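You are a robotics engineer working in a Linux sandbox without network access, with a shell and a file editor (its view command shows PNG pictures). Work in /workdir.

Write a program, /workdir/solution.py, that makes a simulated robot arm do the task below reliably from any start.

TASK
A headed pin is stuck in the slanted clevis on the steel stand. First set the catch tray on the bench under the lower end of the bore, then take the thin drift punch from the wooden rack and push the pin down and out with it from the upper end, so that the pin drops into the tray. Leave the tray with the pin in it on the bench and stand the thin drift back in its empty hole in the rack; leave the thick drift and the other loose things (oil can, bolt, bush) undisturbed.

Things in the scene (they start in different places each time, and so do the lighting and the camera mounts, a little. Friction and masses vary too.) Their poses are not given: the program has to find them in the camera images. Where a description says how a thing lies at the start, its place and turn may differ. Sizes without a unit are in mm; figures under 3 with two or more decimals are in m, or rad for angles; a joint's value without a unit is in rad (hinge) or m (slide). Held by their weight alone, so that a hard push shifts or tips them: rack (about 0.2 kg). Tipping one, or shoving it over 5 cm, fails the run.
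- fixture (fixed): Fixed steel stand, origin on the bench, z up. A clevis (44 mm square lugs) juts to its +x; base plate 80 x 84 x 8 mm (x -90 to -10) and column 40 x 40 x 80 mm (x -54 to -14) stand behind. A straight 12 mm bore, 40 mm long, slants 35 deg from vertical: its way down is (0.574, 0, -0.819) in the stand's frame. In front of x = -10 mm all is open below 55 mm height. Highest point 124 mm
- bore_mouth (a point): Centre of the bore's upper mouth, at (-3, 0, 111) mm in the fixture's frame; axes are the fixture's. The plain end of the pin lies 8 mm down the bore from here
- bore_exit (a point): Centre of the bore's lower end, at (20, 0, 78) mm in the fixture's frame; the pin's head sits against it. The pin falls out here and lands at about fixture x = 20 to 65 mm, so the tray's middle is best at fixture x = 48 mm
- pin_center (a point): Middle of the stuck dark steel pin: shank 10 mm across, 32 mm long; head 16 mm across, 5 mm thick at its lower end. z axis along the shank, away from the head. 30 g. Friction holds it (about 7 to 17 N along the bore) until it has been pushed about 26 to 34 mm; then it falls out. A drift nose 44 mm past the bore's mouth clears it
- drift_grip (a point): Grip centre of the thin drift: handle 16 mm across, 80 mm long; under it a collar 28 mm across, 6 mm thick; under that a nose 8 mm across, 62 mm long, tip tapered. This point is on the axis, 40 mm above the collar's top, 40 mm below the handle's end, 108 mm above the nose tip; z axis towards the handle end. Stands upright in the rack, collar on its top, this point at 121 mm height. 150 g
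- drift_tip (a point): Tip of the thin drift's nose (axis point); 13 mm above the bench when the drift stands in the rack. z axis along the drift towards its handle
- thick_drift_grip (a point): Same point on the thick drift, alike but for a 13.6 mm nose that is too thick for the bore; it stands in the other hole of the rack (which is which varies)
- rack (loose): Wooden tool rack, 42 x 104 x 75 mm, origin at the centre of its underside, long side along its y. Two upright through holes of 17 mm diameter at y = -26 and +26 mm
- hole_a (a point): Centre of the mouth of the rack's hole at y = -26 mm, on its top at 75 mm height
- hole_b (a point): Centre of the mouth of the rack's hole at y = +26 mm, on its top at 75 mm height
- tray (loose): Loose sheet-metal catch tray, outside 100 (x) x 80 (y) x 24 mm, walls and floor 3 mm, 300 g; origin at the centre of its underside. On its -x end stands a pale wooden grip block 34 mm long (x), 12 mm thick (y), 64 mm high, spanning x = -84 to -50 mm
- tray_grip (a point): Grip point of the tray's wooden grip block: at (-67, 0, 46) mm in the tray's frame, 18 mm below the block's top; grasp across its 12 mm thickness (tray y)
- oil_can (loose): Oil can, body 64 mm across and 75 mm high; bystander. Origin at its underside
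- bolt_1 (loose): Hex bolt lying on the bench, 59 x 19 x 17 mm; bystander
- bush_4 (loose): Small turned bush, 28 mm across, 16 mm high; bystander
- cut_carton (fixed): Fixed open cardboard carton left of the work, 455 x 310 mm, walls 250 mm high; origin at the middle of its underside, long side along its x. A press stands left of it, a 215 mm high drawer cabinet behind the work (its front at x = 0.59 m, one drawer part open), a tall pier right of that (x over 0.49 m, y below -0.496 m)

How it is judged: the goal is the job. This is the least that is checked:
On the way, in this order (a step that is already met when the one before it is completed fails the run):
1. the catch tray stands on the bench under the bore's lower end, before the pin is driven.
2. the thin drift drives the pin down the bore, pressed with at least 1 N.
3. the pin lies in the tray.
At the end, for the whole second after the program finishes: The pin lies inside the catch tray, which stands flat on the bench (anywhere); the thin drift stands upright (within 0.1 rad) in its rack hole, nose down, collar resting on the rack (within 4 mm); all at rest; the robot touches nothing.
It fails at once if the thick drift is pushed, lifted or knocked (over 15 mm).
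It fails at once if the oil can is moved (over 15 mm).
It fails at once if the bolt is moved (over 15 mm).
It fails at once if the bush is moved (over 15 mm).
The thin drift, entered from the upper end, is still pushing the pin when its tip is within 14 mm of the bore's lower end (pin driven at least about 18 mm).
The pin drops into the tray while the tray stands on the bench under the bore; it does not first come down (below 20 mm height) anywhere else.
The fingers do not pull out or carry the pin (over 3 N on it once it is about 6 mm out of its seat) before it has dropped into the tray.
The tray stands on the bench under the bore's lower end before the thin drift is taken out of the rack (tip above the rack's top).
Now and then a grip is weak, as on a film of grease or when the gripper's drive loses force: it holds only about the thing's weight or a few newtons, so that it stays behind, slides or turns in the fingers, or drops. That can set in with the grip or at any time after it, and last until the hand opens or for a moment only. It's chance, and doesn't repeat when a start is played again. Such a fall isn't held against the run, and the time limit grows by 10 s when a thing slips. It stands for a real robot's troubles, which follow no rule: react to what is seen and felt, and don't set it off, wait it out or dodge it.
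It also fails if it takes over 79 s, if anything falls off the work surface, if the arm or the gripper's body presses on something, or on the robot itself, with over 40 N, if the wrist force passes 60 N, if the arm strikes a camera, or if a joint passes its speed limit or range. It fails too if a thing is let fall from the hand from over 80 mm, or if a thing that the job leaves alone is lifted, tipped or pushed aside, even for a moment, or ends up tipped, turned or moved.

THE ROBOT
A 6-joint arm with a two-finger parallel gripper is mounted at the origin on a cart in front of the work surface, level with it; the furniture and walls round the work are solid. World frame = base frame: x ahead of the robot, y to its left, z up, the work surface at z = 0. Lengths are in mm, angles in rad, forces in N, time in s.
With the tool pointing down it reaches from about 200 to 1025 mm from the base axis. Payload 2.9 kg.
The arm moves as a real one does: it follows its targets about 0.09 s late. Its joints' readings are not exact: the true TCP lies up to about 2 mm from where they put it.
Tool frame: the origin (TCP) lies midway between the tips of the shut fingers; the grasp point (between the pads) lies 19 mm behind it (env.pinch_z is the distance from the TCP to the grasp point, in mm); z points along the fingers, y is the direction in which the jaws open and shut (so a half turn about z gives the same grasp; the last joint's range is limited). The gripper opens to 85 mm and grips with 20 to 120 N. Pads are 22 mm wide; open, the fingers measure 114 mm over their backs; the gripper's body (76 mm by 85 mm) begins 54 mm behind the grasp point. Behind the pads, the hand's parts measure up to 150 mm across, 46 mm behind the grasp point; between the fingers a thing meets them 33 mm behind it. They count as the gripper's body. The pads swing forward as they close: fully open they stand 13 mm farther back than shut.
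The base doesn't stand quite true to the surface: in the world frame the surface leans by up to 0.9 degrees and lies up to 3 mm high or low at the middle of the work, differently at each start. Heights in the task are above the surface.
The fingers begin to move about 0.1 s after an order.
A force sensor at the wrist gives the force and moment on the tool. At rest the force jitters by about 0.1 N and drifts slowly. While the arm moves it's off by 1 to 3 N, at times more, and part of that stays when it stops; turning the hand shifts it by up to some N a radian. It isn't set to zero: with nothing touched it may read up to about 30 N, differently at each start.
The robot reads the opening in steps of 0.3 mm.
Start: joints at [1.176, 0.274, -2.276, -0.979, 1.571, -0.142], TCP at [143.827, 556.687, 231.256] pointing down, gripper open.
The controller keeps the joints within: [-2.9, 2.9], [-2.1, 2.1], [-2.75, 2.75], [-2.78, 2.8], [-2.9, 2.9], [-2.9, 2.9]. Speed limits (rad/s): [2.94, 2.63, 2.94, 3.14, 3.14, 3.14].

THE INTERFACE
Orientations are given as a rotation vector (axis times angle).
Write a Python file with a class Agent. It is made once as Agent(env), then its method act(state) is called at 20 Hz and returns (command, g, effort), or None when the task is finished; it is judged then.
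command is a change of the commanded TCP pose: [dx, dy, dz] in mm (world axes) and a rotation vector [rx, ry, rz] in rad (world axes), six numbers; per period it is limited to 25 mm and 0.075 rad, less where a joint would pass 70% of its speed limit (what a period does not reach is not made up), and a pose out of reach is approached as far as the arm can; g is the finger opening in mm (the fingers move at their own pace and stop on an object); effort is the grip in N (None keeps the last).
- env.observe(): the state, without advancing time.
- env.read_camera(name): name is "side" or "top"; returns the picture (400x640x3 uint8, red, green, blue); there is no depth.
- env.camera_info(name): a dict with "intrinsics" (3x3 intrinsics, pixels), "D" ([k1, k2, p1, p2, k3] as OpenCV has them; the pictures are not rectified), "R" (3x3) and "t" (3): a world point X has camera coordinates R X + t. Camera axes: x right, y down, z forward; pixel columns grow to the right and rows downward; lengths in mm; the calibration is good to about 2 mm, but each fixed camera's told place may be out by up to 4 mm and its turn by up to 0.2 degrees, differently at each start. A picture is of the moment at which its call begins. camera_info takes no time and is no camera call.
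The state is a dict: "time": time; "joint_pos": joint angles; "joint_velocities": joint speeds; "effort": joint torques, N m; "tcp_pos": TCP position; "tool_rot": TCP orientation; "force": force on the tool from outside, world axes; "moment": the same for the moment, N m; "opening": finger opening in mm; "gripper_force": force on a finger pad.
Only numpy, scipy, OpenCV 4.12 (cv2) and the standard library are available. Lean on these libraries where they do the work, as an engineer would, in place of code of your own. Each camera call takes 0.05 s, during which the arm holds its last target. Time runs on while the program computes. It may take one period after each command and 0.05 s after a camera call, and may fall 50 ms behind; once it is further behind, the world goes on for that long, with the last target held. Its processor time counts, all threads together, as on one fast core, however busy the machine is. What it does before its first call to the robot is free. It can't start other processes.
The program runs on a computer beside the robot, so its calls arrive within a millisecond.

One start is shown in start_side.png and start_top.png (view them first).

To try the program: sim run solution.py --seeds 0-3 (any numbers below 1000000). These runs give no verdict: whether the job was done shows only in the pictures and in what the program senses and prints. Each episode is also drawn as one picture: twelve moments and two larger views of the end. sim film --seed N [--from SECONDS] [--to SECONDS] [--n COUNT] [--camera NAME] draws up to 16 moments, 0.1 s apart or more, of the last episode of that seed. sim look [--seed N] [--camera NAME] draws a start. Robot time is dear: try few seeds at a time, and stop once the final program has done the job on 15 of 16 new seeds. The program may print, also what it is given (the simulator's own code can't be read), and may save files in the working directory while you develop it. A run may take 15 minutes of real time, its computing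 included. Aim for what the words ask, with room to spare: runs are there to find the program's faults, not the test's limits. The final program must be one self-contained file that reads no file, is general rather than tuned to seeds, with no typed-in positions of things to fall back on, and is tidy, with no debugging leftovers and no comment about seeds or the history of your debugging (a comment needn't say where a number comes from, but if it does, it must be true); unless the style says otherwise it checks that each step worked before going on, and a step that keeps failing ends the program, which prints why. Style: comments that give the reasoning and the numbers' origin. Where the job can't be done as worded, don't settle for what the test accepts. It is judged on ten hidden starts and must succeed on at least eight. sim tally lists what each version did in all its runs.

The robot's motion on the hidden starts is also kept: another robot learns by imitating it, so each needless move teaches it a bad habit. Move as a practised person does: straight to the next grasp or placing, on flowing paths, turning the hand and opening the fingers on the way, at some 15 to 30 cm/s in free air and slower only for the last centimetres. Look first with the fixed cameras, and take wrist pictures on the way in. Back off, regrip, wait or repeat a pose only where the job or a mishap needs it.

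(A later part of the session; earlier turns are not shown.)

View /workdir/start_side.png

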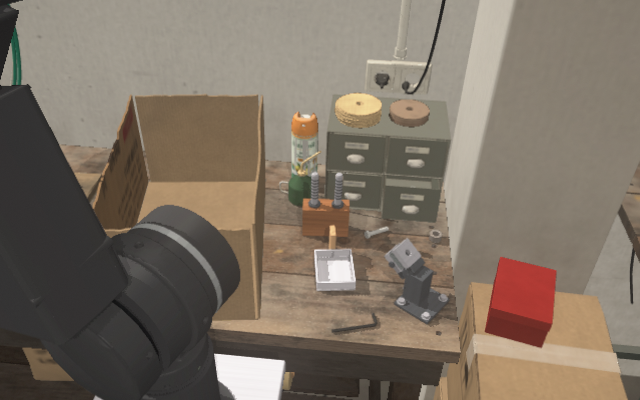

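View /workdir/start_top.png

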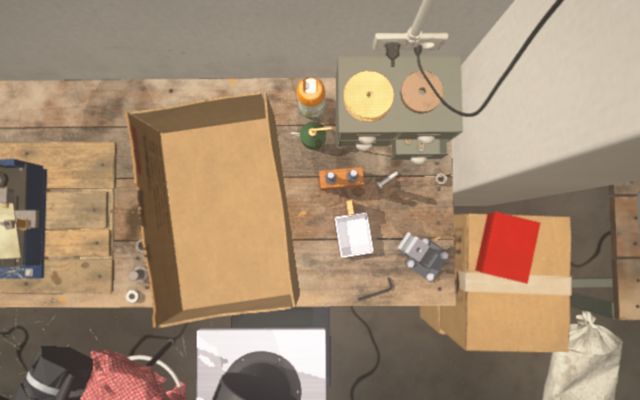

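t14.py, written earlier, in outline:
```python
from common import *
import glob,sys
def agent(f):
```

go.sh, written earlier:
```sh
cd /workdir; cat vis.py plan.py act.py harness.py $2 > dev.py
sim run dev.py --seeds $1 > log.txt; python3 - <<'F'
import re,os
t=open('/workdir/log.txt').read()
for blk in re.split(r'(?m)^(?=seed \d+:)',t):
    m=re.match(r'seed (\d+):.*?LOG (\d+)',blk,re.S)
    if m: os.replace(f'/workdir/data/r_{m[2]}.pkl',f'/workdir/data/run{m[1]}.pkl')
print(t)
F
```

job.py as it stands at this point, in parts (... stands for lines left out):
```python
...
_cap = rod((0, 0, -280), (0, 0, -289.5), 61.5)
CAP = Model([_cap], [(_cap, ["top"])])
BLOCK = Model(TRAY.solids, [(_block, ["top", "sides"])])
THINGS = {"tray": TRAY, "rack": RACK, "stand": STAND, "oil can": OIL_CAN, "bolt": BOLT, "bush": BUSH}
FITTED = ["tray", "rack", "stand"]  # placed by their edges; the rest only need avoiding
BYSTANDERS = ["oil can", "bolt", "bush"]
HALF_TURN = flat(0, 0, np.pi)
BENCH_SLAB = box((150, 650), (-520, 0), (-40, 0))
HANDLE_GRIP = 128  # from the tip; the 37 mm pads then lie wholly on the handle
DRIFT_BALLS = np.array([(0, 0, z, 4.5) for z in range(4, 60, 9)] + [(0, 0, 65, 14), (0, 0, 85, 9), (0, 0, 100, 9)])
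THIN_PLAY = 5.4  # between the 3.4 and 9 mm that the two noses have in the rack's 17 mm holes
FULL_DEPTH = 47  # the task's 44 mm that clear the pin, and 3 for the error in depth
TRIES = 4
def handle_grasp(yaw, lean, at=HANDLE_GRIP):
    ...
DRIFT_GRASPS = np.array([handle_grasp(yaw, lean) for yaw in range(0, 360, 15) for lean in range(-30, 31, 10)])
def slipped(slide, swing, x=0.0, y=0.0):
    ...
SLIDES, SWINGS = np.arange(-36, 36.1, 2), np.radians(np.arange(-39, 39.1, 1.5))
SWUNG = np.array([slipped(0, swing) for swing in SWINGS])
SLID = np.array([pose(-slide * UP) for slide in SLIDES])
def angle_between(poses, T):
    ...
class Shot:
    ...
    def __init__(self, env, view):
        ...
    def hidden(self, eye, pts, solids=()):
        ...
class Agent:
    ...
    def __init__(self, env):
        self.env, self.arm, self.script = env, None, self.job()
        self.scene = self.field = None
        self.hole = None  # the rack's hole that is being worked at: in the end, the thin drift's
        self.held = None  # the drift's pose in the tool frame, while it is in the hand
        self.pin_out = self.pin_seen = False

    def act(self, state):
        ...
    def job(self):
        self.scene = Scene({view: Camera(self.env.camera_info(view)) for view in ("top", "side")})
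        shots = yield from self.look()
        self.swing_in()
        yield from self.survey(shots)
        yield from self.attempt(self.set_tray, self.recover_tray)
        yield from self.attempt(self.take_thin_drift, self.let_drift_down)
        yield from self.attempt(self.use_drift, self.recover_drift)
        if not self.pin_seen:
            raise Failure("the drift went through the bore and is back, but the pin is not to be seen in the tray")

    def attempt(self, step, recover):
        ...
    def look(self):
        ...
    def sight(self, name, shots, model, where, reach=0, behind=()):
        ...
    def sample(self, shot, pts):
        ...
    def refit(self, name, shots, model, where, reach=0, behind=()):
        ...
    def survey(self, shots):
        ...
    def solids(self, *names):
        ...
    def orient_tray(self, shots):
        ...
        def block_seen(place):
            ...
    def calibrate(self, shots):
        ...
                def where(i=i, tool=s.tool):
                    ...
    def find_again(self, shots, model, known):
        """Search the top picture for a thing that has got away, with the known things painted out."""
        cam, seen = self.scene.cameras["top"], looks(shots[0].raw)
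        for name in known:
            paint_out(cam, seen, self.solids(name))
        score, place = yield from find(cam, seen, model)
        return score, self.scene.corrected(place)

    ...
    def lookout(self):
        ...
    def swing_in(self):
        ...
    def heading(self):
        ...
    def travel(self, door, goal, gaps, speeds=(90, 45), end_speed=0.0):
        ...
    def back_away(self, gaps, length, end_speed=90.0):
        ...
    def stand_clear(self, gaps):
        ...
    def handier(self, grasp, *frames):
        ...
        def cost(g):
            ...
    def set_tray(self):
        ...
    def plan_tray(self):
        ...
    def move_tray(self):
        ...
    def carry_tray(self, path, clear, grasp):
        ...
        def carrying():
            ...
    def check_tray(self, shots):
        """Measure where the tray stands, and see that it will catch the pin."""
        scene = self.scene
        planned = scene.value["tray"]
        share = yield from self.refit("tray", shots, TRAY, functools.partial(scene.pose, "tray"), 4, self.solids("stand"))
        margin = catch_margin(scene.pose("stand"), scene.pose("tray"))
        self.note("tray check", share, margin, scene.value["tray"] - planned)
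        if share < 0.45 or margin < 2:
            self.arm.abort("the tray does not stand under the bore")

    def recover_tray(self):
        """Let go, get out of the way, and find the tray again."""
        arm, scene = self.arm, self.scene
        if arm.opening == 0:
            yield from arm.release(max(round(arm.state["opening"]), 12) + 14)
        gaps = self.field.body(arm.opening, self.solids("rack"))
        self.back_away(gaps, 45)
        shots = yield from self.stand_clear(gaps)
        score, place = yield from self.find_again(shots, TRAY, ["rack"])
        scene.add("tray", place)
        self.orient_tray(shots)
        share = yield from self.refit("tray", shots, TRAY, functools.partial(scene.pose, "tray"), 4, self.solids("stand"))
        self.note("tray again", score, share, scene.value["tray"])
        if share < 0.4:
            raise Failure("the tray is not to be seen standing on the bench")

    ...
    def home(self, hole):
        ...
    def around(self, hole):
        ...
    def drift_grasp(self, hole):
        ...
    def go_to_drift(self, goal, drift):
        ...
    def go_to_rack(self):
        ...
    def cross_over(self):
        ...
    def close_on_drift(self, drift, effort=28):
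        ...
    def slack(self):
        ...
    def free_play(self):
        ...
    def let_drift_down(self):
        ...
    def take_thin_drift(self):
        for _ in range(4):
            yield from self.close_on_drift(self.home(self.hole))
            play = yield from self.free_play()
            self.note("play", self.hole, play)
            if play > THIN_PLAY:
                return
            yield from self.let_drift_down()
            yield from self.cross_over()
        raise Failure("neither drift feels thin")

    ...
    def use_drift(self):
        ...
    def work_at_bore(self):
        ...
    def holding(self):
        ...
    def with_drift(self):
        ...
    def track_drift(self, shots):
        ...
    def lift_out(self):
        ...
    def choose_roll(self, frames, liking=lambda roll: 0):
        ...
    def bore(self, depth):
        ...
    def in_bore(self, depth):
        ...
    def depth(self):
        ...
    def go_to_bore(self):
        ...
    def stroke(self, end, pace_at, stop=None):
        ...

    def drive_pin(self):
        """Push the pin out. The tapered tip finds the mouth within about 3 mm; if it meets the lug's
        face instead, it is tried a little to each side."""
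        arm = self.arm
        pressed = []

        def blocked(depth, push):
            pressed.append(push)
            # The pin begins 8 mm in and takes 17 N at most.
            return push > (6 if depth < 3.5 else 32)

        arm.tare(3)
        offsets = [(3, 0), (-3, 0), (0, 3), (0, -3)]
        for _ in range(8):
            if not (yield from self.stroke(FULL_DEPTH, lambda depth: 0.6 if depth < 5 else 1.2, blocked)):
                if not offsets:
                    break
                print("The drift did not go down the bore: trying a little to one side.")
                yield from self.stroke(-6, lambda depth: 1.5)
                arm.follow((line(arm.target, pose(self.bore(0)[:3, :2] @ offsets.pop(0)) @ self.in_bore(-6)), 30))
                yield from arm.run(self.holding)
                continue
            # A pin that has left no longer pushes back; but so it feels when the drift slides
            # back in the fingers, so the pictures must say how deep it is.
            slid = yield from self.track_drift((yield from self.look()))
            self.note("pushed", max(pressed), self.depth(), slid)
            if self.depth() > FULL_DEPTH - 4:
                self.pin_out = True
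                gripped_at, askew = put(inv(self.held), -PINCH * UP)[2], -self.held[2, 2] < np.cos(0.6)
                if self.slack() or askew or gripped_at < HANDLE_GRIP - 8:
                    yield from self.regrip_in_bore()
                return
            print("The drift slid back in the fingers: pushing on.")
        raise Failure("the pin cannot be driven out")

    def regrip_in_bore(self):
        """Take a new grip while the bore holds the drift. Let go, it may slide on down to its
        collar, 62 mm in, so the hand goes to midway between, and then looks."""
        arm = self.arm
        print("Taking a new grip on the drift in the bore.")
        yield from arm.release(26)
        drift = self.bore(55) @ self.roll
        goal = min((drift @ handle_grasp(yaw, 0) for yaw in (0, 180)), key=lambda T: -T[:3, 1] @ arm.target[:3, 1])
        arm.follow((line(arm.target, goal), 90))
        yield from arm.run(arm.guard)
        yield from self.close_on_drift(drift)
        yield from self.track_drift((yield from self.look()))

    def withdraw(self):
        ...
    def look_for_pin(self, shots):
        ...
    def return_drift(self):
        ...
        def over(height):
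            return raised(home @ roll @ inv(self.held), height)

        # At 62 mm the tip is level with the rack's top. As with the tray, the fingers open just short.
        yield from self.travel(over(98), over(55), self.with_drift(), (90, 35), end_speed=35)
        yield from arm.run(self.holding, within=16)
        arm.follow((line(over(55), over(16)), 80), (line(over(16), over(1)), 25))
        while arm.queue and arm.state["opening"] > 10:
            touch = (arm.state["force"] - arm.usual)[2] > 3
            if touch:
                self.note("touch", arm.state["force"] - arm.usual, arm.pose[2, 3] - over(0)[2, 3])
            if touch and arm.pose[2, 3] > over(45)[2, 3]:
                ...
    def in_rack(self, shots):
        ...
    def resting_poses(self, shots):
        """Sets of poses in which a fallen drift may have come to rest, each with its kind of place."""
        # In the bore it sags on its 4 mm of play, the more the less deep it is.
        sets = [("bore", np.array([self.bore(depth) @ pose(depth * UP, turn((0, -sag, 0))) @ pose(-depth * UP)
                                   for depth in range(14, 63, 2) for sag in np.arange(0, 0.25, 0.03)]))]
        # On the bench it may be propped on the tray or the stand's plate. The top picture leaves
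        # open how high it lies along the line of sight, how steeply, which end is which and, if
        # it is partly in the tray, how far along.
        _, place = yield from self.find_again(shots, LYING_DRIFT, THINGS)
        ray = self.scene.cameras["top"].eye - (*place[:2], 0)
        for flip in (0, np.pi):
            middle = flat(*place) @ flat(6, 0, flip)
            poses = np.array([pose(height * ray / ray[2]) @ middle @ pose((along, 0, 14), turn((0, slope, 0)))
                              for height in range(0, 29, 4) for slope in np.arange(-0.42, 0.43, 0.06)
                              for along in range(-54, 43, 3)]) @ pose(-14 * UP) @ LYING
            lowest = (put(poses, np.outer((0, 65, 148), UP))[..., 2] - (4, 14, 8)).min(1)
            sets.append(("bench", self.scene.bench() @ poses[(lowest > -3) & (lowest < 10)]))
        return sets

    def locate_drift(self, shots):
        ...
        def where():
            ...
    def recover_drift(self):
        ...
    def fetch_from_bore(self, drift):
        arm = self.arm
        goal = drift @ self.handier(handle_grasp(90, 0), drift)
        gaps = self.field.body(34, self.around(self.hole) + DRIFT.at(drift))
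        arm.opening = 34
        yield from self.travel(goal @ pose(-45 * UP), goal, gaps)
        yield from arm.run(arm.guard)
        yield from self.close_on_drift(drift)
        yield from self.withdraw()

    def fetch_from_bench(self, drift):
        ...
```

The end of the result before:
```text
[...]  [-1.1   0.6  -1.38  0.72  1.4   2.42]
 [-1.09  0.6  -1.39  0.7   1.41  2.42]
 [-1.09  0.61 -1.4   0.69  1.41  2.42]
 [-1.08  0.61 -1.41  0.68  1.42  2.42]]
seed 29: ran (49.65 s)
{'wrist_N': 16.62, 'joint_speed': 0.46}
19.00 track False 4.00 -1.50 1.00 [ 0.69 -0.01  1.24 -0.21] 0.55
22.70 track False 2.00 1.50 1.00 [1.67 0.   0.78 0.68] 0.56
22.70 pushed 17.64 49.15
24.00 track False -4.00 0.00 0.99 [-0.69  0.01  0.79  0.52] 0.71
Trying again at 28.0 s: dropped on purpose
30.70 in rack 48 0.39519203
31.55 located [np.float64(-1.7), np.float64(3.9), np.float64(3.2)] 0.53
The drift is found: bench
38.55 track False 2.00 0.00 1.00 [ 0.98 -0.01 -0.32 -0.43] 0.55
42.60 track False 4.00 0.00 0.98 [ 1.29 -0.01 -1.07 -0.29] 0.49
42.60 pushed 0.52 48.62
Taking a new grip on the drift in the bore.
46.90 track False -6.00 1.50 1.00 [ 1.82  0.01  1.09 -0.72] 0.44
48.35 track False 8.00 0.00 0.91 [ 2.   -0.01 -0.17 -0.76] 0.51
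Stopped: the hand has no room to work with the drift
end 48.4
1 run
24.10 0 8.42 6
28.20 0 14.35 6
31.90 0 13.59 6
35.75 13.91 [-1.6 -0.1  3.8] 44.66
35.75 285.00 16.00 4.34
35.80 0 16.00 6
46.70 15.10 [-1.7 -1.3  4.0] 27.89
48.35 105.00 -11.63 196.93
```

```bash
cd /workdir; python3 - <<'E'
import sys;sys.argv=['']
from t14 import *
for f in sorted(glob.glob('data/look_29_*'))[3:]:
    d=pickle.load(open(f,'rb'));print(f,d['value']['rack'],d['hole'],None if d['held'] is None else d['held'][:3,2:].T.ravel(),joints(d['shots'][0][3]))
E
```

```text
data/look_29_18.40.pkl [ 528.7  -110.71   -0.12] 1 [ -0.34  -0.    -0.94  44.17   0.   101.9 ] [-1.22  0.03 -2.13 -0.12  1.91 -0.3 ]
data/look_29_22.50.pkl [ 528.49 -110.73   -0.13] 1 [ -0.33   0.    -0.94  44.64  -0.21 102.87] [-1.27  0.3  -2.17 -0.33  1.97 -0.57]
data/look_29_23.65.pkl [ 528.49 -110.73   -0.13] 1 [ -0.34   0.    -0.94  45.72   0.47 104.43] [-1.31  0.23 -2.09 -0.18  1.95 -0.61]
data/look_29_30.55.pkl [ 528.49 -110.73   -0.13] 1 None [-0.12 -0.45 -2.62 -0.6   1.57  0.18]
data/look_29_37.90.pkl [ 528.49 -110.73   -0.13] 1 [   0.94    0.     -0.34 -119.46    0.     37.98] [-0.97  0.31 -1.95 -0.05  1.51  1.73]
data/look_29_42.40.pkl [ 528.5  -110.74   -0.13] 1 [   0.94    0.     -0.33 -120.41   -0.43   37.62] [-1.04  0.66 -1.46  0.59  1.45  2.44]
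data/look_29_46.70.pkl [ 528.5  -110.74   -0.13] 1 [  0.    -0.    -1.     0.51   0.   109.98] [-1.31  0.34 -2.48 -1.    2.13  2.42]
data/look_29_47.95.pkl [ 528.5  -110.74   -0.13] 1 [ -0.01   0.    -1.     2.36  -0.72 111.8 ] [-1.37  0.19 -2.4  -0.73  2.11  2.35]
```

```bash
cd /workdir; python3 - <<'E'
s=open('job.py').read()
s=s.replace("handle_grasp(yaw, 0) for yaw in (0, 180)","handle_grasp(yaw, self.lean) for yaw in (0, 180)")
s=s.replace('''        goal = drift @ self.handier(handle_grasp(90, 0), drift)
        gaps = self.field.body(34, self.around(self.hole) + DRIFT.at(drift))
''','''        gaps = self.field.body(34, self.around(self.hole) + DRIFT.at(drift))
        goals = drift @ np.array([handle_grasp(yaw, self.lean) for yaw in range(0, 360, 30)])
        goal = goals[(tightness(gaps(goals).min(1)) + 2 * self.turning(goals)).argmin()]
''')
s=s.replace('''            if play > THIN_PLAY:
''','''            if play > THIN_PLAY:
                self.lean = -np.degrees(np.arcsin(self.held[0, 2]))
''')
s=s.replace('''        self.pin_out = self.pin_seen = False
''','''        self.seat = None  # the tool's pose at the last grip on it
        self.lean = 0.0  # of the grasp that has room at the rack, for any later grip to copy
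        self.roll = None  # the drift's turn about the bore's axis
        self.pin_out = self.pin_seen = False
''')
open('job.py','w').write(s)
E
F="shift|option|play|tray check|pin "; bash go.sh 29 x.py | grep -v -E "$F"
```

```text
seed 29: ran (57.55 s)
{'wrist_N': 25.57, 'joint_speed': 0.43}
19.15 track False 6.00 0.00 0.98 [ 0.07 -0.01  1.07 -0.01] 0.53
22.80 track False 2.00 1.50 1.00 [1.51 0.   0.31 0.48] 0.58
22.80 pushed 17.59 48.88
24.15 track False -2.00 1.50 1.00 [-0.58  0.01  0.85  0.56] 0.69
Trying again at 28.1 s: dropped on purpose
30.80 in rack 48 0.3954746
31.45 located [np.float64(-1.7), np.float64(3.9), np.float64(3.2)] 0.53
The drift is found: bench
38.20 track False 2.00 -1.50 1.00 [-1.38  0.01 -0.92 -0.12] 0.59
42.35 track False 4.00 -3.00 0.97 [-0.22 -0.   -1.71 -0.34] 0.57
42.35 pushed 0.90 48.65
Taking a new grip on the drift in the bore.
48.45 track False 6.00 0.00 0.92 [0.81 0.01 0.95 0.4 ] 0.43
49.85 track False 8.00 1.50 0.87 [-0.31 -0.01 -0.01 -0.94] 0.40
56.15 in rack 36 0.05151961
end 56.1
1 run
```

```bash
cd /workdir; sed -i 's/arm.follow((line(arm.target, goal), 90))/arm.follow((line(arm.target, goal), 140))/' job.py
python3 - <<'E'
s=open('job.py').read()
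s=s.replace('''        pressed = []

        def blocked(depth, push):
            pressed.append(push)
''','''
        def blocked(depth, push):
''').replace('self.note("pushed", max(pressed), self.depth())','self.note("pushed", self.depth())')
s=s.replace('        planned = scene.value["tray"]\n','').replace(', scene.value["tray"] - planned)',')')
s=s.replace('score, place = yield from self.find_again(shots, TRAY','place = yield from self.find_again(shots, TRAY').replace('"tray again", score, share','"tray again", share').replace("_, place = yield from self.find_again","place = yield from self.find_again").replace('''        score, place = yield from find(cam, seen, model)
        return score, self.scene.corrected(place)''','''        _, place = yield from find(cam, seen, model)
        return self.scene.corrected(place)''')
s=s.replace('''            self.note("touch", arm.state["force"] - arm.usual, arm.pose[2, 3] - over(0)[2, 3])
''','').replace('''            if touch:
            if touch and''','''            if touch and''').replace('''            if touch:
                if touch and''','''            if touch and''')
open('job.py','w').write(s)
E
cat > build.py <<'E'
import re,ast
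doc='''"""Drive a stuck pin out of a slanted clevis into a catch tray, with the thin one of two drifts.

1. Find the things in the two fixed cameras' pictures while the arm swings in, and tie the cameras
   to the arm by the cap on its wrist.
2. Carry the tray low under the bore, on a path that keeps hand, wrist and tray clear of the rest.
3. Grip the handier drift and feel its play in the rack; if it is the thick one, take the other.
4. Push the pin out along the bore, giving way sideways, and see that it lies in the tray.
5. Stand the drift back in its hole.

Each step is checked by force or by sight and is tried again after a mishap. A step that keeps
failing, or a bystander lying where the tray must stand, ends the program with the reason printed.
Units: mm, rad, N, s. Poses are 4 x 4 matrices; the things' sizes are the task's, or, where it gives
none, were measured in the cameras' pictures.
"""
'''
s=doc+''.join(open(f).read() for f in ('vis.py','plan.py','arm.py','job.py'))
s=re.sub(r'(?m)^ *self\.note\(.*\n','',s)
open('solution.py','w').write(s)
t=ast.parse(s)
names=[n.id for n in ast.walk(t) if isinstance(n,ast.Name) and isinstance(n.ctx,ast.Load)]+[n.attr for n in ast.walk(t) if isinstance(n,ast.Attribute) and isinstance(n.ctx,ast.Load)]
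print('unused',{n.id for n in ast.walk(t) if isinstance(n,ast.Name) and isinstance(n.ctx,ast.Store) and n.id not in names}|{n.name for n in ast.walk(t) if isinstance(n,ast.FunctionDef) and n.name not in names})
for f in ast.walk(t):
    if isinstance(f,ast.FunctionDef):
        L={n.id for n in ast.walk(f) if isinstance(n,ast.Name) and isinstance(n.ctx,ast.Load)}
        u={n.id for n in ast.walk(f) if isinstance(n,ast.Name) and isinstance(n.ctx,ast.Store)}|{a.arg for a in f.args.args}
        if u-L-{'_','self'}: print(f.name,u-L-{'_','self'})
print([(i+1,len(l)) for i,l in enumerate(s.splitlines()) if len(l)>120],len(s.splitlines()))
E
python3 build.py; awk 'length>120{print NR": "$0}' solution.py; sed -n '/^# -* the job/,$p' solution.py | sed -n '215,470p'
```

```text
unused {'__init__', '_', 'act'}
[(204, 133), (386, 123), (388, 121), (403, 121), (807, 121), (1067, 124), (1243, 122), (1259, 122), (1280, 122), (1569, 123)] 1738
204: BUSH = Model([rod((0, 0, 0), (0, 0, 16), 28, paint=(0.8, 0.1, 0)), rod((0, 0, 15), (0, 0, 16), 16, paint=(0.5, 0.2, 0))], period=0.1)
386:                 pixels, ahead = (self.pixels(shot.view, put(world[part], p)).reshape(-1, 2) for p in (pts, pts + tangents))
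388:                 strength = np.minimum(*(edge_strength(im, pixels, normals, np.zeros(1)) for im in (shot.shades, change)))
403:         return sum((np.abs(self.misfit(k)) < 0.7).sum() for k in keys) / max(sum(self.sightings[k][-1] for k in keys), 1)
807:         self.lead += self.SHARE * self.STICTION * (drag - self.drag) + self.VISCOUS * ((q - self.q) / PERIOD - self.rate)
1067:         yield from self.field.add(FURNITURE + [CARTON_BULK.moved(scene.pose("carton"))] + self.solids("stand", *BYSTANDERS))
1243:         share = yield from self.refit("tray", shots, TRAY, functools.partial(scene.pose, "tray"), 4, self.solids("stand"))
1259:         share = yield from self.refit("tray", shots, TRAY, functools.partial(scene.pose, "tray"), 4, self.solids("stand"))
1280:         costs = tightness(gaps) + 12 * np.arccos(-grasps[:, 2, 2].clip(-1, 1)) + 2 * turning + 3 * np.abs(grasps[:, 1, 1])
1569:         goal = min((drift @ handle_grasp(yaw, self.lean) for yaw in (0, 180)), key=lambda T: -T[:3, 1] @ arm.target[:3, 1])
    def heading(self):
        """Direction in which the queued motion ends, if it ends at speed."""
        arm = self.arm
        if len(arm.queue) > 1 and arm.tail_speed > 0:
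            return unit(arm.target[:3, 3] - tool_pose(arm.queue[-2])[:3, 3])
        return None

    def travel(self, door, goal, gaps, speeds=(90, 45), end_speed=0.0):
        """Queue a clear route to `door` and the straight, slow stretch from there to `goal`."""
        start, leave, last = self.arm.target, self.heading(), line(door, goal)
        floor = min(gaps(np.array([start, door])).min(), 8) - 2
        for lift in (0, 60, 140):
            path, clear = yield from route(start, door, gaps, leave, unit(goal[:3, 3] - door[:3, 3]), lift)
            if clear.min() > floor:
                self.arm.follow((path, pace(clear)), (last, np.linspace(*speeds, len(last))), end_speed=end_speed)
                return
        raise Failure("there is no clear way for the hand")

    def back_away(self, gaps, length, end_speed=90.0):
        """Queue the straight way off a grasp, by default to be continued without a stop."""
        self.arm.follow((line(self.arm.target, way_out(self.arm.target, gaps, length)), 90), end_speed=end_speed)

    def stand_clear(self, gaps):
        """Take the empty hand out of the cameras' way, and look."""
        yield from self.travel(pose((0, -20, 0)) @ self.lookout(), self.lookout(), gaps, (120, 120))
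        yield from self.arm.run(self.arm.guard)
        return (yield from self.look())

    def turning(self, tools):
        """How far the hand must turn to each pose (rad), with a steep surcharge where the last
        joint would come near its stop or would have to go the long way round."""
        here, q6 = self.arm.target, joints(tools)[:, 5]
        angle = Rotation.from_matrix(tools[:, :3, :3] @ here[:3, :3].T).magnitude()
        return angle + 20 * np.maximum(np.abs(q6) - 2.4, 0) + 50 * (np.abs(q6 - joints(here)[5]) > 2.8)

    def handier(self, grasp, *frames):
        """The grasp or its twin, turned by half a turn: the one that needs less of the last joint."""
        now = joints(self.arm.target)[5]

        def cost(g):
            q6 = joints(np.array(frames) @ g)[:, 5]
            return abs(q6[0] - now) + 10 * max(np.abs(q6).max() - 2.3, 0)
        return min(grasp, grasp @ HALF_TURN, key=cost)

    # ---- the tray

    def set_tray(self):
        yield from self.move_tray()
        yield from self.go_to_rack()

    def plan_tray(self):
        """The best grasp and place between which the tray can be carried 14 mm above the bench:
        low enough for a slip to do no harm, and to pass under the clevis."""
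        tray, stand, rack = self.scene.pose("tray"), self.scene.pose("stand"), self.solids("rack")
        options = yield from tray_options(self.field, rack, tray, stand)
        if not options:
            raise Failure("a loose thing lies where the tray must stand, and it is to be left undisturbed")
        for grasp, thickness, twist, place, gap in options[:8]:
            start, gaps = swung(tray, twist), self.field.body(thickness, rack, grasp, TRAY_BALLS)
            for lift in (0, 25):
                path, clear = yield from route(raised(start, 14), raised(place, 14), gaps, lift=lift, level=True)
                # The balls are a few mm bigger than the parts they cover, so a gap of -3 still passes.
                if clear.min() > min(gap, 5) - 2 and gap > -3:
                    return self.handier(grasp, start, place), thickness, twist, place, path, clear
        raise Failure("the hand has no room to take the tray under the bore")

    def move_tray(self):
        arm, scene = self.arm, self.scene
        grasp, thickness, twist, place, path, clear = yield from self.plan_tray()
        start = swung(scene.pose("tray"), twist)
        arm.opening = thickness + 14 + round(25 * abs(twist))
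        gaps = self.field.body(arm.opening, self.solids("rack") + TRAY.at(start))
        yield from self.travel(way_out(start @ grasp, gaps, 32), start @ grasp, gaps)
        yield from arm.run(arm.guard, within=145)
        shift = yield from self.calibrate((yield from self.look()))
        arm.retarget(shift @ arm.target)
        yield from arm.run(arm.guard)
        arm.tare(2)
        # 40 N resists the tray's 0.2 N m, yet lets it give if it meets something.
        yield from arm.grip(40)
        if abs(arm.state["opening"] - thickness) > 5:
            raise Mishap("the fingers did not close on the tray's block")
        yield from self.carry_tray(shift @ path @ grasp, clear, grasp)
        scene.forget("tray")
        scene.add("tray", scene.on_bench(shift @ place))
        self.back_away(self.field.body(arm.opening, self.solids("rack", "tray")), 30)

    def carry_tray(self, path, clear, grasp):
        arm = self.arm
        floor, width = arm.pose[2, 3], arm.state["opening"]
        above_plan = floor - arm.target[2, 3]
        # What the sensor, about 165 mm behind the TCP, should read of the tray's 2.9 N: as force
        # and as moment, the latter in units of its typical 0.25 N m.
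        lever = (put(inv(grasp), (-8, 0, 10)) + 165 * UP) / 1000
        weight, scale = -2.9 * grasp[2, :3], np.repeat((2.9, 0.25), 3)
        full = np.r_[weight, np.cross(lever, weight)] / scale

        def carrying():
            if arm.pose[2, 3] < floor + 8:
                arm.usual = arm.state["force"]
                return
            arm.guard()
            # A tray that has swung down onto its far end leaves the hand about 0.4 of the full load.
            borne = (arm.reading(3) - arm.zero) / scale @ full / (full @ full)
            if borne < 0.5:
                arm.abort("the tray slipped in the fingers")

        arm.follow((line(arm.target, path[0]), 60), (path, pace(clear, 200)), end_speed=25)
        yield from arm.run(carrying, within=12)
        # Pressing the gripped tray onto the bench costs some 45 N a mm, more than the lagging arm can
        # ward off. So it is let go 2 to 3 mm up, going by the height at which it was really gripped.
        arm.follow((line(path[-1], raised(path[-1], above_plan + 3.5 - 14)), 30))
        while arm.state["opening"] < width + 9:
            if (arm.state["force"] - arm.usual)[2] > 4 and arm.state["opening"] < width + 1:
                arm.steer(raised(arm.pose, 1))
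            if not arm.queue:
                arm.opening = round(width) + 12
            yield
        arm.usual = arm.state["force"]

    def check_tray(self, shots):
        """Measure where the tray stands, and see that it will catch the pin."""
        scene = self.scene
        share = yield from self.refit("tray", shots, TRAY, functools.partial(scene.pose, "tray"), 4, self.solids("stand"))
        margin = catch_margin(scene.pose("stand"), scene.pose("tray"))
        if share < 0.45 or margin < 2:
            self.arm.abort("the tray does not stand under the bore")

    def recover_tray(self):
        """Let go, get out of the way, and find the tray again."""
        arm, scene = self.arm, self.scene
        if arm.opening == 0:
            yield from arm.release(max(round(arm.state["opening"]), 12) + 14)
        gaps = self.field.body(arm.opening, self.solids("rack"))
        self.back_away(gaps, 45)
        shots = yield from self.stand_clear(gaps)
        place = yield from self.find_again(shots, TRAY, ["rack"])
        scene.add("tray", place)
        self.orient_tray(shots)
        share = yield from self.refit("tray", shots, TRAY, functools.partial(scene.pose, "tray"), 4, self.solids("stand"))
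        if share < 0.4:
            raise Failure("the tray is not to be seen standing on the bench")

    # ---- taking the thin drift

    def home(self, hole):
        """Pose of a drift standing in a hole of the rack."""
        return self.scene.pose("rack") @ pose((0, HOLES[hole], 13))

    def around(self, hole):
        """The loose solids, but for the drift that belongs in this hole."""
        return [_wood.moved(self.scene.pose("rack"))] + DRIFT.at(self.home(1 - hole)) + self.solids("tray")

    def drift_grasp(self, hole):
        """Cost and tool pose of the best grasp on a drift in the rack: in line with it unless the
        carton or the cabinet is too near."""
        turning = self.turning(self.home(hole) @ DRIFT_GRASPS)
        grasps, turning = DRIFT_GRASPS[turning < 2.5], turning[turning < 2.5]
        gaps = self.field.body(28, self.around(hole))(self.home(hole) @ grasps).min(1)
        # With the jaws across the row, the hand can pass sideways from one drift to the other.
        costs = tightness(gaps) + 12 * np.arccos(-grasps[:, 2, 2].clip(-1, 1)) + 2 * turning + 3 * np.abs(grasps[:, 1, 1])
        return costs.min(), self.home(hole) @ grasps[costs.argmin()]

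    def go_to_drift(self, goal, drift):
        gaps = self.field.body(28, self.around(self.hole) + DRIFT.at(drift))
        yield from self.travel(way_out(goal, gaps, 42), goal, gaps)

    def go_to_rack(self):
        """Head for the handier drift; on the way, once the arm is out of the picture, check the tray."""
        arm = self.arm
        choices = []
        for hole in (0, 1):
            choices.append(self.drift_grasp(hole))
            yield THINKING
        self.hole = int(choices[1][0] < choices[0][0])
        yield from self.go_to_drift(choices[self.hole][1], self.home(self.hole))
        off_block = arm.pose[2, 3] + 25
        while arm.pose[2, 3] < off_block:
            arm.guard()
            yield
        arm.opening = 28
        yield from arm.run(arm.guard, within=70)
        shots = yield from self.look()
        yield from self.check_tray(shots)
        arm.retarget((yield from self.calibrate(shots)) @ arm.target)
        yield from arm.run(arm.guard)

    def cross_over(self):
        """Go from one drift to the other: sideways if the open jaws pass, else over the top."""
        arm, gaps = self.arm, self.field.body(36, self.solids("rack"))
        self.hole = 1 - self.hole
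        _, goal = self.drift_grasp(self.hole)
        across = line(arm.target, goal)
        if gaps(across).min() > 2.5:
            arm.opening = 36
            arm.follow((across, 110))
        else:
            self.back_away(self.field.body(28, self.solids("rack")), 42)
            yield from self.go_to_drift(goal, self.home(self.hole))
        yield from arm.run(arm.guard)

    def close_on_drift(self, drift, effort=28):
        """Grip the drift that is at this pose, and note how it sits in the hand. 28 N is ample
        for the pin's 17 N, and lets the drift slide before a hard knock can overload the wrist."""
        arm = self.arm
        self.seat = arm.target
        arm.tare(2)
        yield from arm.grip(effort)
        if abs(arm.state["opening"] - 15) > 3:
            raise Mishap("the fingers did not close on the drift's handle")
        # The flat pads bring the drift's axis into the plane midway between them.
        held = inv(arm.pose) @ drift
        axis = unit(held[:3, 2] * (1, 0, 1))
        grip_point = put(held, HANDLE_GRIP * UP) * (1, 0, 1)
        self.held = pose(grip_point - HANDLE_GRIP * axis, np.c_[np.cross((0, 1, 0), axis), (0, 1, 0), axis])

    def slack(self):
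        return self.arm.state["gripper_force"] < 0.55 * self.arm.effort

    def free_play(self):
        """How far the gripped drift's nose can move across its hole, up to a little over THIN_PLAY.

        The rack hides both noses from the cameras and the rest is alike, so the drifts can only be
        told apart by feel. The drift is just taken off its collar and moved along the jaws' axis,
        where even a greasy grip cannot give. The light rack yields at 1 to 2 N, which shows best
        in the moment: 0.2 to 0.45 N m, against noise of 0.02."""
        arm, seat = self.arm, self.seat
        start, side = arm.pose[:3, 3], unit(seat[:3, 1] * (1, 1, 0))
        height, across = 1.6, 0.0
        for i in range(24):
            arm.steer(raised(seat, height))
            yield
            rise = arm.pose[2, 3] - start[2]
            if rise > 0.8 and arm.force(2)[2] < -0.7:  # half of the drift's weight
                break
            if rise > 2.5 and i > 8:
                arm.abort("the drift stayed behind in the fingers")
            height += 0.3 * (i > 4 and rise < 0.5)  # the shoulder joint can be slow to break loose

        free = []
        for way in (1, -1):
            while True:
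                rise = arm.pose[2, 3] - start[2]
                place, moment = (arm.pose[:3, 3] - start) @ side, way * arm.moment() @ np.cross(UP, side)
                if self.slack() or height > 7.5 or abs(across) > 9:
                    arm.abort("the drift slipped in the fingers")
                # The joints' friction makes the height wander by up to 2 mm. A collar that is
                # back on the rack would feel like the hole's wall, so it is lifted off first.
                rubbing = rise < 0.6 or arm.force()[2] > -0.1
                if way < 0 and abs(moment) < 0.12:
                    free.append(place)
                at_wall = moment > 0.12 and not rubbing
                # The first stroke only makes room; the second one measures.
                if at_wall or (place > 1.8 if way > 0 else free and np.ptp(free) > THIN_PLAY):
                    break
                across += way * 0.4 * (not rubbing)
```

```bash
cd /workdir; python3 - <<'E'
def sub(f,*pairs):
    s=open(f).read()
    for a,b in pairs:
        assert a in s,a
        s=s.replace(a,b)
    open(f,'w').write(s)
sub('vis.py',
('paint=(0.8, 0.1, 0)), rod((0, 0, 15), (0, 0, 16), 16, paint=(0.5, 0.2, 0))], period=0.1)','paint=(0.8, 0.1, 0)),\n              rod((0, 0, 15), (0, 0, 16), 16, paint=(0.5, 0.2, 0))], period=0.1)'),
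('(self.pixels(shot.view, put(world[part], p)).reshape(-1, 2) for p in (pts, pts + tangents))','(self.pixels(shot.view, put(world[part], p)).reshape(-1, 2)\n                                 for p in (pts, pts + tangents))'),
('np.minimum(*(edge_strength(im, pixels, normals, np.zeros(1)) for im in (shot.shades, change)))','np.minimum(*(edge_strength(image, pixels, normals, np.zeros(1))\n                                        for image in (shot.shades, change)))'),
('        return sum((np.abs(self.misfit(k)) < 0.7).sum() for k in keys) / max(sum(self.sightings[k][-1] for k in keys), 1)','        in_sight = sum(self.sightings[k][-1] for k in keys)\n        return sum((np.abs(self.misfit(k)) < 0.7).sum() for k in keys) / max(in_sight, 1)'))
sub('arm.py',
('''        self.lead += self.SHARE * self.STICTION * (drag - self.drag) + self.VISCOUS * ((q - self.q) / PERIOD - self.rate)
        self.rate, self.error = (q - self.q) / PERIOD, error
''','''        rate = (q - self.q) / PERIOD
        self.lead += self.SHARE * self.STICTION * (drag - self.drag) + self.VISCOUS * (rate - self.rate)
        self.rate, self.error = rate, error
'''))
sub('job.py',
('''        yield from self.field.add(FURNITURE + [CARTON_BULK.moved(scene.pose("carton"))] + self.solids("stand", *BYSTANDERS))''','''        carton = CARTON_BULK.moved(scene.pose("carton"))
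        yield from self.field.add([*FURNITURE, carton, *self.solids("stand", *BYSTANDERS)])'''),
('''yield from self.refit("tray", shots, TRAY, functools.partial(scene.pose, "tray"), 4, self.solids("stand"))''','''yield from self.refit_tray(shots)'''),
('''    def check_tray(self''','''    def refit_tray(self, shots):
        return self.refit("tray", shots, TRAY, functools.partial(self.scene.pose, "tray"), 4, self.solids("stand"))

    def check_tray(self'''),
('''        costs = tightness(gaps) + 12 * np.arccos(-grasps[:, 2, 2].clip(-1, 1)) + 2 * turning + 3 * np.abs(grasps[:, 1, 1])''','''        lean, along_row = np.arccos(-grasps[:, 2, 2].clip(-1, 1)), np.abs(grasps[:, 1, 1])
        costs = tightness(gaps) + 12 * lean + 2 * turning + 3 * along_row'''),
('''        goal = min((drift @ handle_grasp(yaw, self.lean) for yaw in (0, 180)), key=lambda T: -T[:3, 1] @ arm.target[:3, 1])''','''        jaws = arm.target[:3, 1]
        goal = max((drift @ handle_grasp(yaw, self.lean) for yaw in (0, 180)), key=lambda T: T[:3, 1] @ jaws)'''),
('''but the pin is not to be seen in the tray")
''','''but the pin is not to be seen in the tray")
        print("Done: the pin lies in the tray and the thin drift stands in its hole.")
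'''))
E
python3 build.py; sed -n '/def use_drift/,$p' solution.py | head -230; sim run solution.py --seeds 100-105
```

```text
unused {'__init__', 'act', '_'}
[] 1750
    def use_drift(self):
        """From the drift gripped in its hole to the drift standing there again, the pin driven."""
        if not self.pin_out:
            yield from self.lift_out()
            yield from self.work_at_bore()
        if self.held is not None:
            yield from self.return_drift()

    def work_at_bore(self):
        yield from self.go_to_bore()
        yield from self.drive_pin()
        yield from self.withdraw()

    def holding(self):
        self.arm.guard()
        if self.arm.state["opening"] < 10:
            self.arm.abort("the drift slipped out of the fingers")
        if self.slack():  # squeeze harder, as a person would
            self.arm.effort = 70

    def with_drift(self):
        """Gaps of the hand and the held drift."""
        return self.field.body(16, self.around(self.hole) + [BENCH_SLAB],
                               load=np.c_[put(self.held, DRIFT_BALLS[:, :3]), DRIFT_BALLS[:, 3]])

    def track_drift(self, shots, most_swing=4.5):
        """See how the drift sits in the hand: try all the ways it can have slid between the pads and
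        swung there (by so many degrees; the bore allows little), then fit the best."""
        scene = self.scene
        swings, slides = np.radians(np.arange(-most_swing, most_swing + 0.1, 1.5)), np.arange(-36, 36.1, 2)
        swung_round = np.array([slipped(0, swing) for swing in swings])
        poses = (swung_round[:, None] @ self.held @ np.array([pose(-slide * UP) for slide in slides])).reshape(-1, 4, 4)
        scores = yield from scene.scores(poses, shots, DRIFT, in_hand=True)
        # Unslipped, its own place scores over 0.9 of the best; slid by 14 mm, about 0.7.
        still = np.outer(np.abs(swings) < 0.03, np.abs(slides) < 3).ravel()
        moved = scores.max() > 1 and scores[still].max() < 0.82 * scores.max()
        guess = poses[scores.argmax()] if moved else self.held
        scene.add("held", np.zeros(4), (1.5, 0.01, 1, 0.7))
        behind = self.solids("stand") + [_wood.moved(scene.pose("rack"))]
        for _ in range(2):
            for s in shots:
                self.sight("held", [s], DRIFT, lambda T=s.tool: T @ slipped(*scene.value["held"]) @ guess, 0, behind)
            yield from scene.solve(["held"], ["held"])
        if scene.agreement("held") > 0.38:  # else too little of it is seen to overrule what is known
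            self.held = slipped(*scene.value["held"]) @ guess
        scene.forget("held")

    def lift_out(self):
        """Lift the nose 10 mm clear of the rack, taking a new grip if the drift does not come along."""
        arm = self.arm
        for _ in range(TRIES):
            way = line(raised(self.seat, 6), raised(self.seat, 74))
            arm.follow((way, np.linspace(50, 130, len(way))), end_speed=130)
            while arm.pose[2, 3] < self.seat[2, 3] + 16:
                yield
            if arm.force(4)[2] < -0.5 and not self.slack():
                return
            print("The drift is slipping in the fingers: taking a new grip.")
            arm.steer(arm.pose)
            yield from arm.release(28)
            arm.follow((line(arm.target, self.seat), 60))
            yield from arm.run()
            yield from self.close_on_drift(self.home(self.hole))
        raise Failure("the drift cannot be lifted out of the rack")

    def choose_roll(self, frames, liking=lambda roll: 0):
        """The drift is round, so the hand may stand any way round it: the turn about its axis that
        is clearest at these drift poses and needs least turning of the hand."""
        gaps = self.field.body(16, self.around(self.hole))
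        rolls = np.radians(np.arange(0, 360, 15))
        tools = np.array([[F @ flat(0, 0, roll) @ inv(self.held) for F in frames] for roll in rolls])
        clear = gaps(tools).min((1, 2))
        costs = tightness(clear) + liking(rolls) + 1.5 * self.turning(tools[:, 0])
        if clear[costs.argmin()] < -3:
            raise Failure("the hand has no room to work with the drift")
        return flat(0, 0, rolls[costs.argmin()])

    def bore(self, depth):
        """Pose of a drift whose tip is this far past the bore's mouth."""
        return self.scene.pose("stand") @ pose(MOUTH + depth * BORE_DIR, turn((0, -SLANT, 0)))

    def in_bore(self, depth):
        return self.bore(depth) @ self.roll @ inv(self.held)

    def depth(self):
        return -put(inv(self.bore(0)) @ self.arm.pose @ self.held, (0, 0, 0))[2]

    def go_to_bore(self):
        arm = self.arm
        # With the jaws' axis in the plane of the slant, the drift's weight lies on a pad and cannot swing it.
        self.roll = self.choose_roll([self.bore(-20), self.bore(FULL_DEPTH)], lambda roll: 4 * np.abs(np.cos(roll)))
        yield THINKING
        yield from self.travel(self.in_bore(-50), self.in_bore(-6), self.with_drift(), (80, 35))
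        yield from arm.run(self.holding, within=85)
        shots = yield from self.look()
        yield from self.track_drift(shots, 39)
        if arm.remaining() > 20 and np.linalg.norm((self.in_bore(-6) - arm.target)[:3, 3]) < 5:
            arm.retarget(self.in_bore(-6))
        else:  # it has slipped: line it up afresh
            arm.steer(arm.pose)
            arm.follow((line(arm.target, self.in_bore(-25)), 80), (line(self.in_bore(-25), self.in_bore(-6)), 45))
        yield from self.refit("rack", shots, RACK, functools.partial(self.scene.pose, "rack"))
        yield from arm.run(self.holding, within=1.5)

    def stroke(self, end, pace_at, stop=None):
        """Move the drift along the bore to a depth, giving way to sideways forces from its wall.
        `pace_at(depth)` is in mm a period. Returns False if `stop(depth, push)` ended it early."""
        arm, start = self.arm, self.arm.target
        way = -self.bore(0)[:3, 2]
        first = -put(inv(self.bore(0)) @ start @ self.held, (0, 0, 0))[2]
        goal, step, aside = first, 0.0, np.zeros(3)
        while goal != end:
            if arm.state["opening"] < 10:
                arm.abort("the drift slipped out of the fingers")
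            push = -arm.force() @ way
            sideways = arm.force() + push * way
            if stop and stop(self.depth(), push):
                arm.steer(pose(-1.5 * way) @ arm.pose)
                return False
            # 0.04 mm per N and period is stable against some 8 N/mm at the tip and three periods' lag.
            aside += unit(sideways + 1e-9) * min(0.04 * max(np.linalg.norm(sideways) - 1.5, 0), 0.4)
            step = min(step + 0.5, pace_at(goal))
            goal = goal + step * np.sign(end - goal) if abs(end - goal) > step else end
            arm.steer(pose((goal - first) * way + aside) @ start)
            yield
        return True

    def drive_pin(self):
        """Push the pin out. The tapered tip finds the mouth within about 3 mm; if it meets the lug's
        face instead, it is tried a little to each side."""
        arm = self.arm

        def blocked(depth, push):
            # The pin begins 8 mm in and takes 17 N at most.
            return push > (6 if depth < 3.5 else 32)

        arm.tare(3)
        offsets = [(3, 0), (-3, 0), (0, 3), (0, -3)]
        for _ in range(8):
            if not (yield from self.stroke(FULL_DEPTH, lambda depth: 0.6 if depth < 5 else 1.2, blocked)):
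                if not offsets:
                    break
                print("The drift did not go down the bore: trying a little to one side.")
                yield from self.stroke(-6, lambda depth: 1.5)
                arm.follow((line(arm.target, pose(self.bore(0)[:3, :2] @ offsets.pop(0)) @ self.in_bore(-6)), 30))
                yield from arm.run(self.holding)
                continue
            # A pin that has left no longer pushes back; but so it feels when the drift slides
            # back in the fingers, so the pictures must say how deep it is.
            yield from self.track_drift((yield from self.look()))
            if self.depth() > FULL_DEPTH - 4:
                self.pin_out = True
                gripped_at, askew = put(inv(self.held), -PINCH * UP)[2], -self.held[2, 2] < np.cos(0.6)
                if self.slack() or askew or gripped_at < HANDLE_GRIP - 8:
                    yield from self.regrip_in_bore()
                return
            print("The drift slid back in the fingers: pushing on.")
        raise Failure("the pin cannot be driven out")

    def regrip_in_bore(self):
        """Take a new grip while the bore holds the drift. Let go, it may slide on down to its
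        collar, 62 mm in, so the hand goes to midway between, and then looks."""
        arm = self.arm
        print("Taking a new grip on the drift in the bore.")
        yield from arm.release(26)
        drift = self.bore(55) @ self.roll
        jaws = arm.target[:3, 1]
        goal = max((drift @ handle_grasp(yaw, self.lean) for yaw in (0, 180)), key=lambda T: T[:3, 1] @ jaws)
        arm.follow((line(arm.target, goal), 140))
        yield from arm.run(arm.guard)
        yield from self.close_on_drift(drift)
        yield from self.track_drift((yield from self.look()))

    def withdraw(self):
        arm = self.arm
        yield from self.stroke(-4, lambda depth: 3.5)
        arm.tail_speed = 70
        arm.queue.append(arm.recent[-1])
        arm.follow((line(arm.target, pose(45 * self.bore(0)[:3, 2]) @ arm.target), 80), end_speed=80)
        shots = yield from self.look()
        self.look_for_pin(shots)
        yield from self.track_drift(shots)

    def look_for_pin(self, shots):
        """The pin is the one dark thing on the tray's white floor: shadows there keep over half
        of its brightness. Lying, the pin covers some 400 mm2."""
        floor = put(self.scene.pose("tray"), np.mgrid[-42:43:3, -33:34:3, 8:9].reshape(3, -1).T)
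        for s in shots:
            grey = self.sample(s, floor).mean(1)
            if len(grey) > 50:
                dark_area = 3 * 3 * (grey < 0.45 * np.percentile(grey, 85)).sum()
                self.pin_seen |= dark_area > 40

    def return_drift(self):
        arm = self.arm
        home = self.home(self.hole)
        roll = self.choose_roll([home])
        yield THINKING

        def over(height):
            return raised(home @ roll @ inv(self.held), height)

        # At 62 mm the tip is level with the rack's top. As with the tray, the fingers open just short.
        yield from self.travel(over(98), over(55), self.with_drift(), (90, 35), end_speed=35)
        yield from arm.run(self.holding, within=16)
        arm.follow((line(over(55), over(16)), 80), (line(over(16), over(1)), 25))
        while arm.queue and arm.state["opening"] > 10:
            touch = (arm.state["force"] - arm.usual)[2] > 3
            if touch and arm.pose[2, 3] > over(45)[2, 3]:
                arm.steer(raised(arm.pose, 2))
                raise Mishap("the drift's tip missed its hole")
            if touch:
                arm.steer(raised(arm.pose, 0.5))
            yield
        self.held = None
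        yield from arm.release(28)
        self.back_away(self.field.body(28, self.solids("rack")), 50, end_speed=0)
        yield from arm.run(arm.guard)
        shots = yield from self.look()
        if self.pin_out:
            self.look_for_pin(shots)
        if not self.in_rack(shots):
            raise Mishap("the drift is not to be seen standing in its hole")

    # ---- when the drift gets away

    def in_rack(self, shots):
        """Whether the dark collar covers the wood round the hole. Steel's warmth is 0, the wood's 0.4 or more."""
        a = np.linspace(0, 2 * np.pi, 24, endpoint=False)
        ring = put(self.home(self.hole), np.c_[11 * np.cos(a), 11 * np.sin(a), np.full(24, 65)])
seed 100: ran (30.35 s)
  peaks (forces smoothed over 0.04 s; joint_speed as a share of its limit): {'wrist_N': 16.17, 'joint_speed': 0.37}
  printed:
    Done: the pin lies in the tray and the thin drift stands in its hole.
seed 101: ran (30.6 s)
  peaks (forces smoothed over 0.04 s; joint_speed as a share of its limit): {'wrist_N': 11.87, 'joint_speed': 0.33}
  printed:
    Done: the pin lies in the tray and the thin drift stands in its hole.
seed 102: ran (30.4 s)
  peaks (forces smoothed over 0.04 s; joint_speed as a share of its limit): {'wrist_N': 11.93, 'joint_speed': 0.31}
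  printed:
    Done: the pin lies in the tray and the thin drift stands in its hole.
seed 103: ran (28.1 s)
  peaks (forces smoothed over 0.04 s; joint_speed as a share of its limit): {'wrist_N': 11.62, 'joint_speed': 0.33}
  printed:
    Done: the pin lies in the tray and the thin drift stands in its hole.
seed 104: ran (27.25 s)
  peaks (forces smoothed over 0.04 s; joint_speed as a share of its limit): {'wrist_N': 14.87, 'joint_speed': 0.3}
  printed:
    Done: the pin lies in the tray and the thin drift stands in its hole.
seed 105: ran (30.1 s)
  peaks (forces smoothed over 0.04 s; joint_speed as a share of its limit): {'wrist_N': 27.62, 'joint_speed': 0.42}
  printed:
    Done: the pin lies in the tray and the thin drift stands in its hole.
seed 100 drawn, picture: /workdir/pics/film_103_100.png
seed 101 drawn, picture: /workdir/pics/film_103_101.png
seed 102 drawn, picture: /workdir/pics/film_103_102.png
seed 103 drawn, picture: /workdir/pics/film_103_103.png
seed 104 drawn, picture: /workdir/pics/film_103_104.png
seed 105 drawn, picture: /workdir/pics/film_103_105.png
6 run
```

View /workdir/pics/film_103_105.png

```bash
cd /workdir; sim run solution.py --seeds 106-110 | grep -v -E "printed:"; sim tally | tail -3
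```

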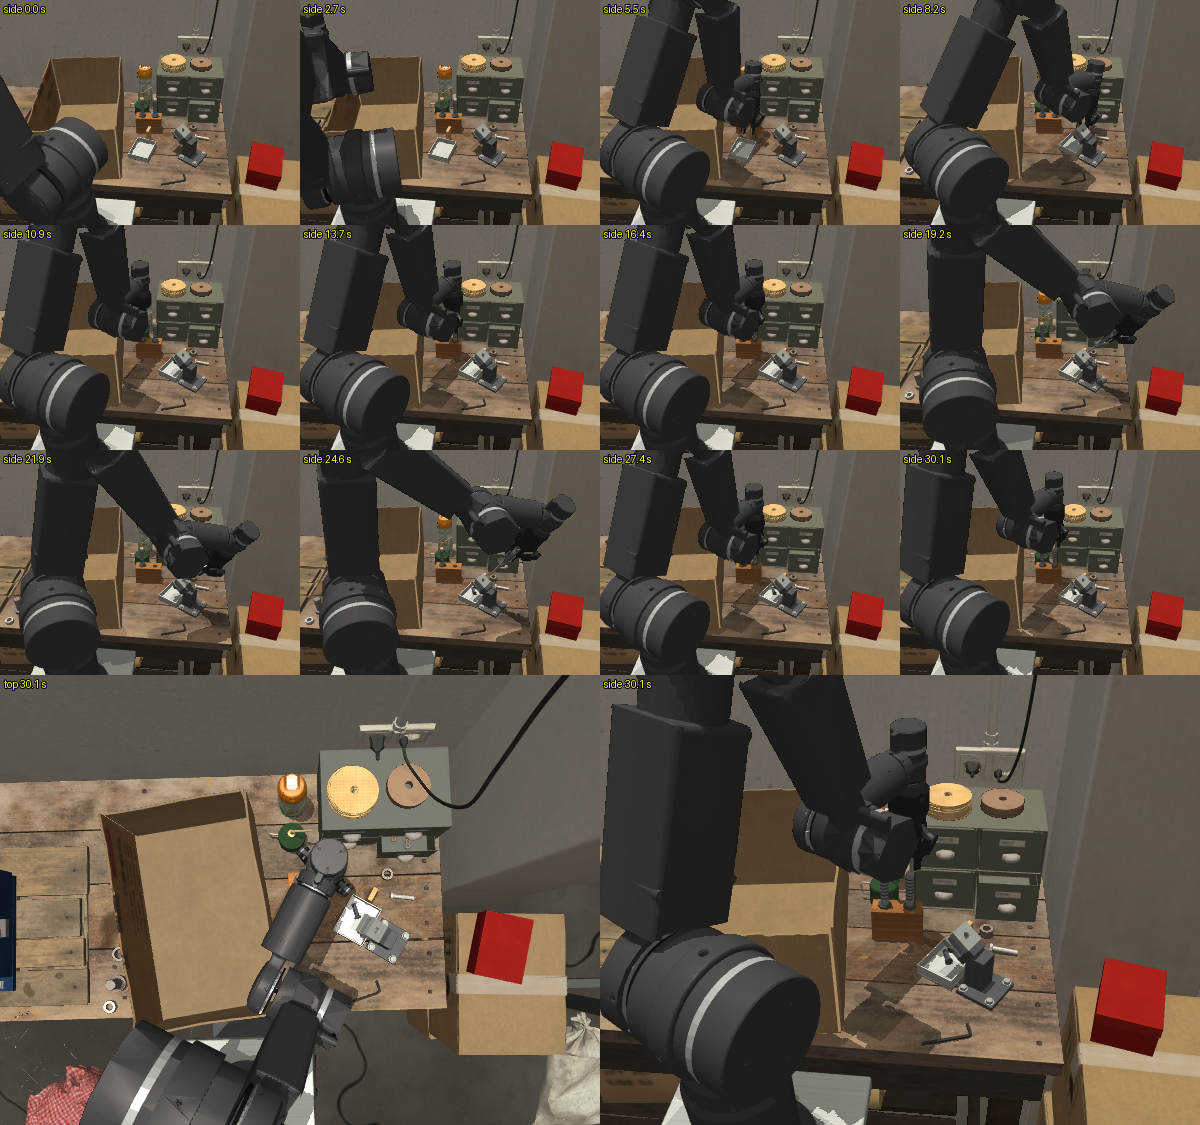

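```text
seed 106: ran (29.4 s)
  peaks (forces smoothed over 0.04 s; joint_speed as a share of its limit): {'wrist_N': 10.85, 'joint_speed': 0.37}
    Done: the pin lies in the tray and the thin drift stands in its hole.
seed 107: ran (30.8 s)
  peaks (forces smoothed over 0.04 s; joint_speed as a share of its limit): {'wrist_N': 13.07, 'joint_speed': 0.36}
    Done: the pin lies in the tray and the thin drift stands in its hole.
seed 108: ran (25.15 s)
  peaks (forces smoothed over 0.04 s; joint_speed as a share of its limit): {'wrist_N': 19.92, 'joint_speed': 0.33}
    The drift did not go down the bore: trying a little to one side.
    The drift did not go down the bore: trying a little to one side.
    The drift did not go down the bore: trying a little to one side.
    The drift did not go down the bore: trying a little to one side.
    Stopped: the pin cannot be driven out
seed 109: ran (29.35 s)
  peaks (forces smoothed over 0.04 s; joint_speed as a share of its limit): {'wrist_N': 14.08, 'joint_speed': 0.31}
    Done: the pin lies in the tray and the thin drift stands in its hole.
seed 110: ran (26.0 s)
  peaks (forces smoothed over 0.04 s; joint_speed as a share of its limit): {'wrist_N': 12.4, 'joint_speed': 0.43}
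    Done: the pin lies in the tray and the thin drift stands in its hole.
seed 106 drawn, picture: /workdir/pics/film_108_106.png
seed 107 drawn, picture: /workdir/pics/film_108_107.png
seed 108 drawn, picture: /workdir/pics/film_108_108.png
seed 109 drawn, picture: /workdir/pics/film_108_109.png
seed 110 drawn, picture: /workdir/pics/film_108_110.png
5 run
version 29, dev.py: 1 runs, on seeds 29; peak wrist force 17 N, highest fall 22 mm, largest shift of a thing to be left alone 1 mm
version 30, dev.py: 1 runs, on seeds 29; peak wrist force 26 N, highest fall 27 mm, largest shift of a thing to be left alone 1 mm
version 31, solution.py as it stands: 11 runs, on seeds 100-110; peak wrist force 28 N, highest fall 33 mm, largest shift of a thing to be left alone 2 mm
```

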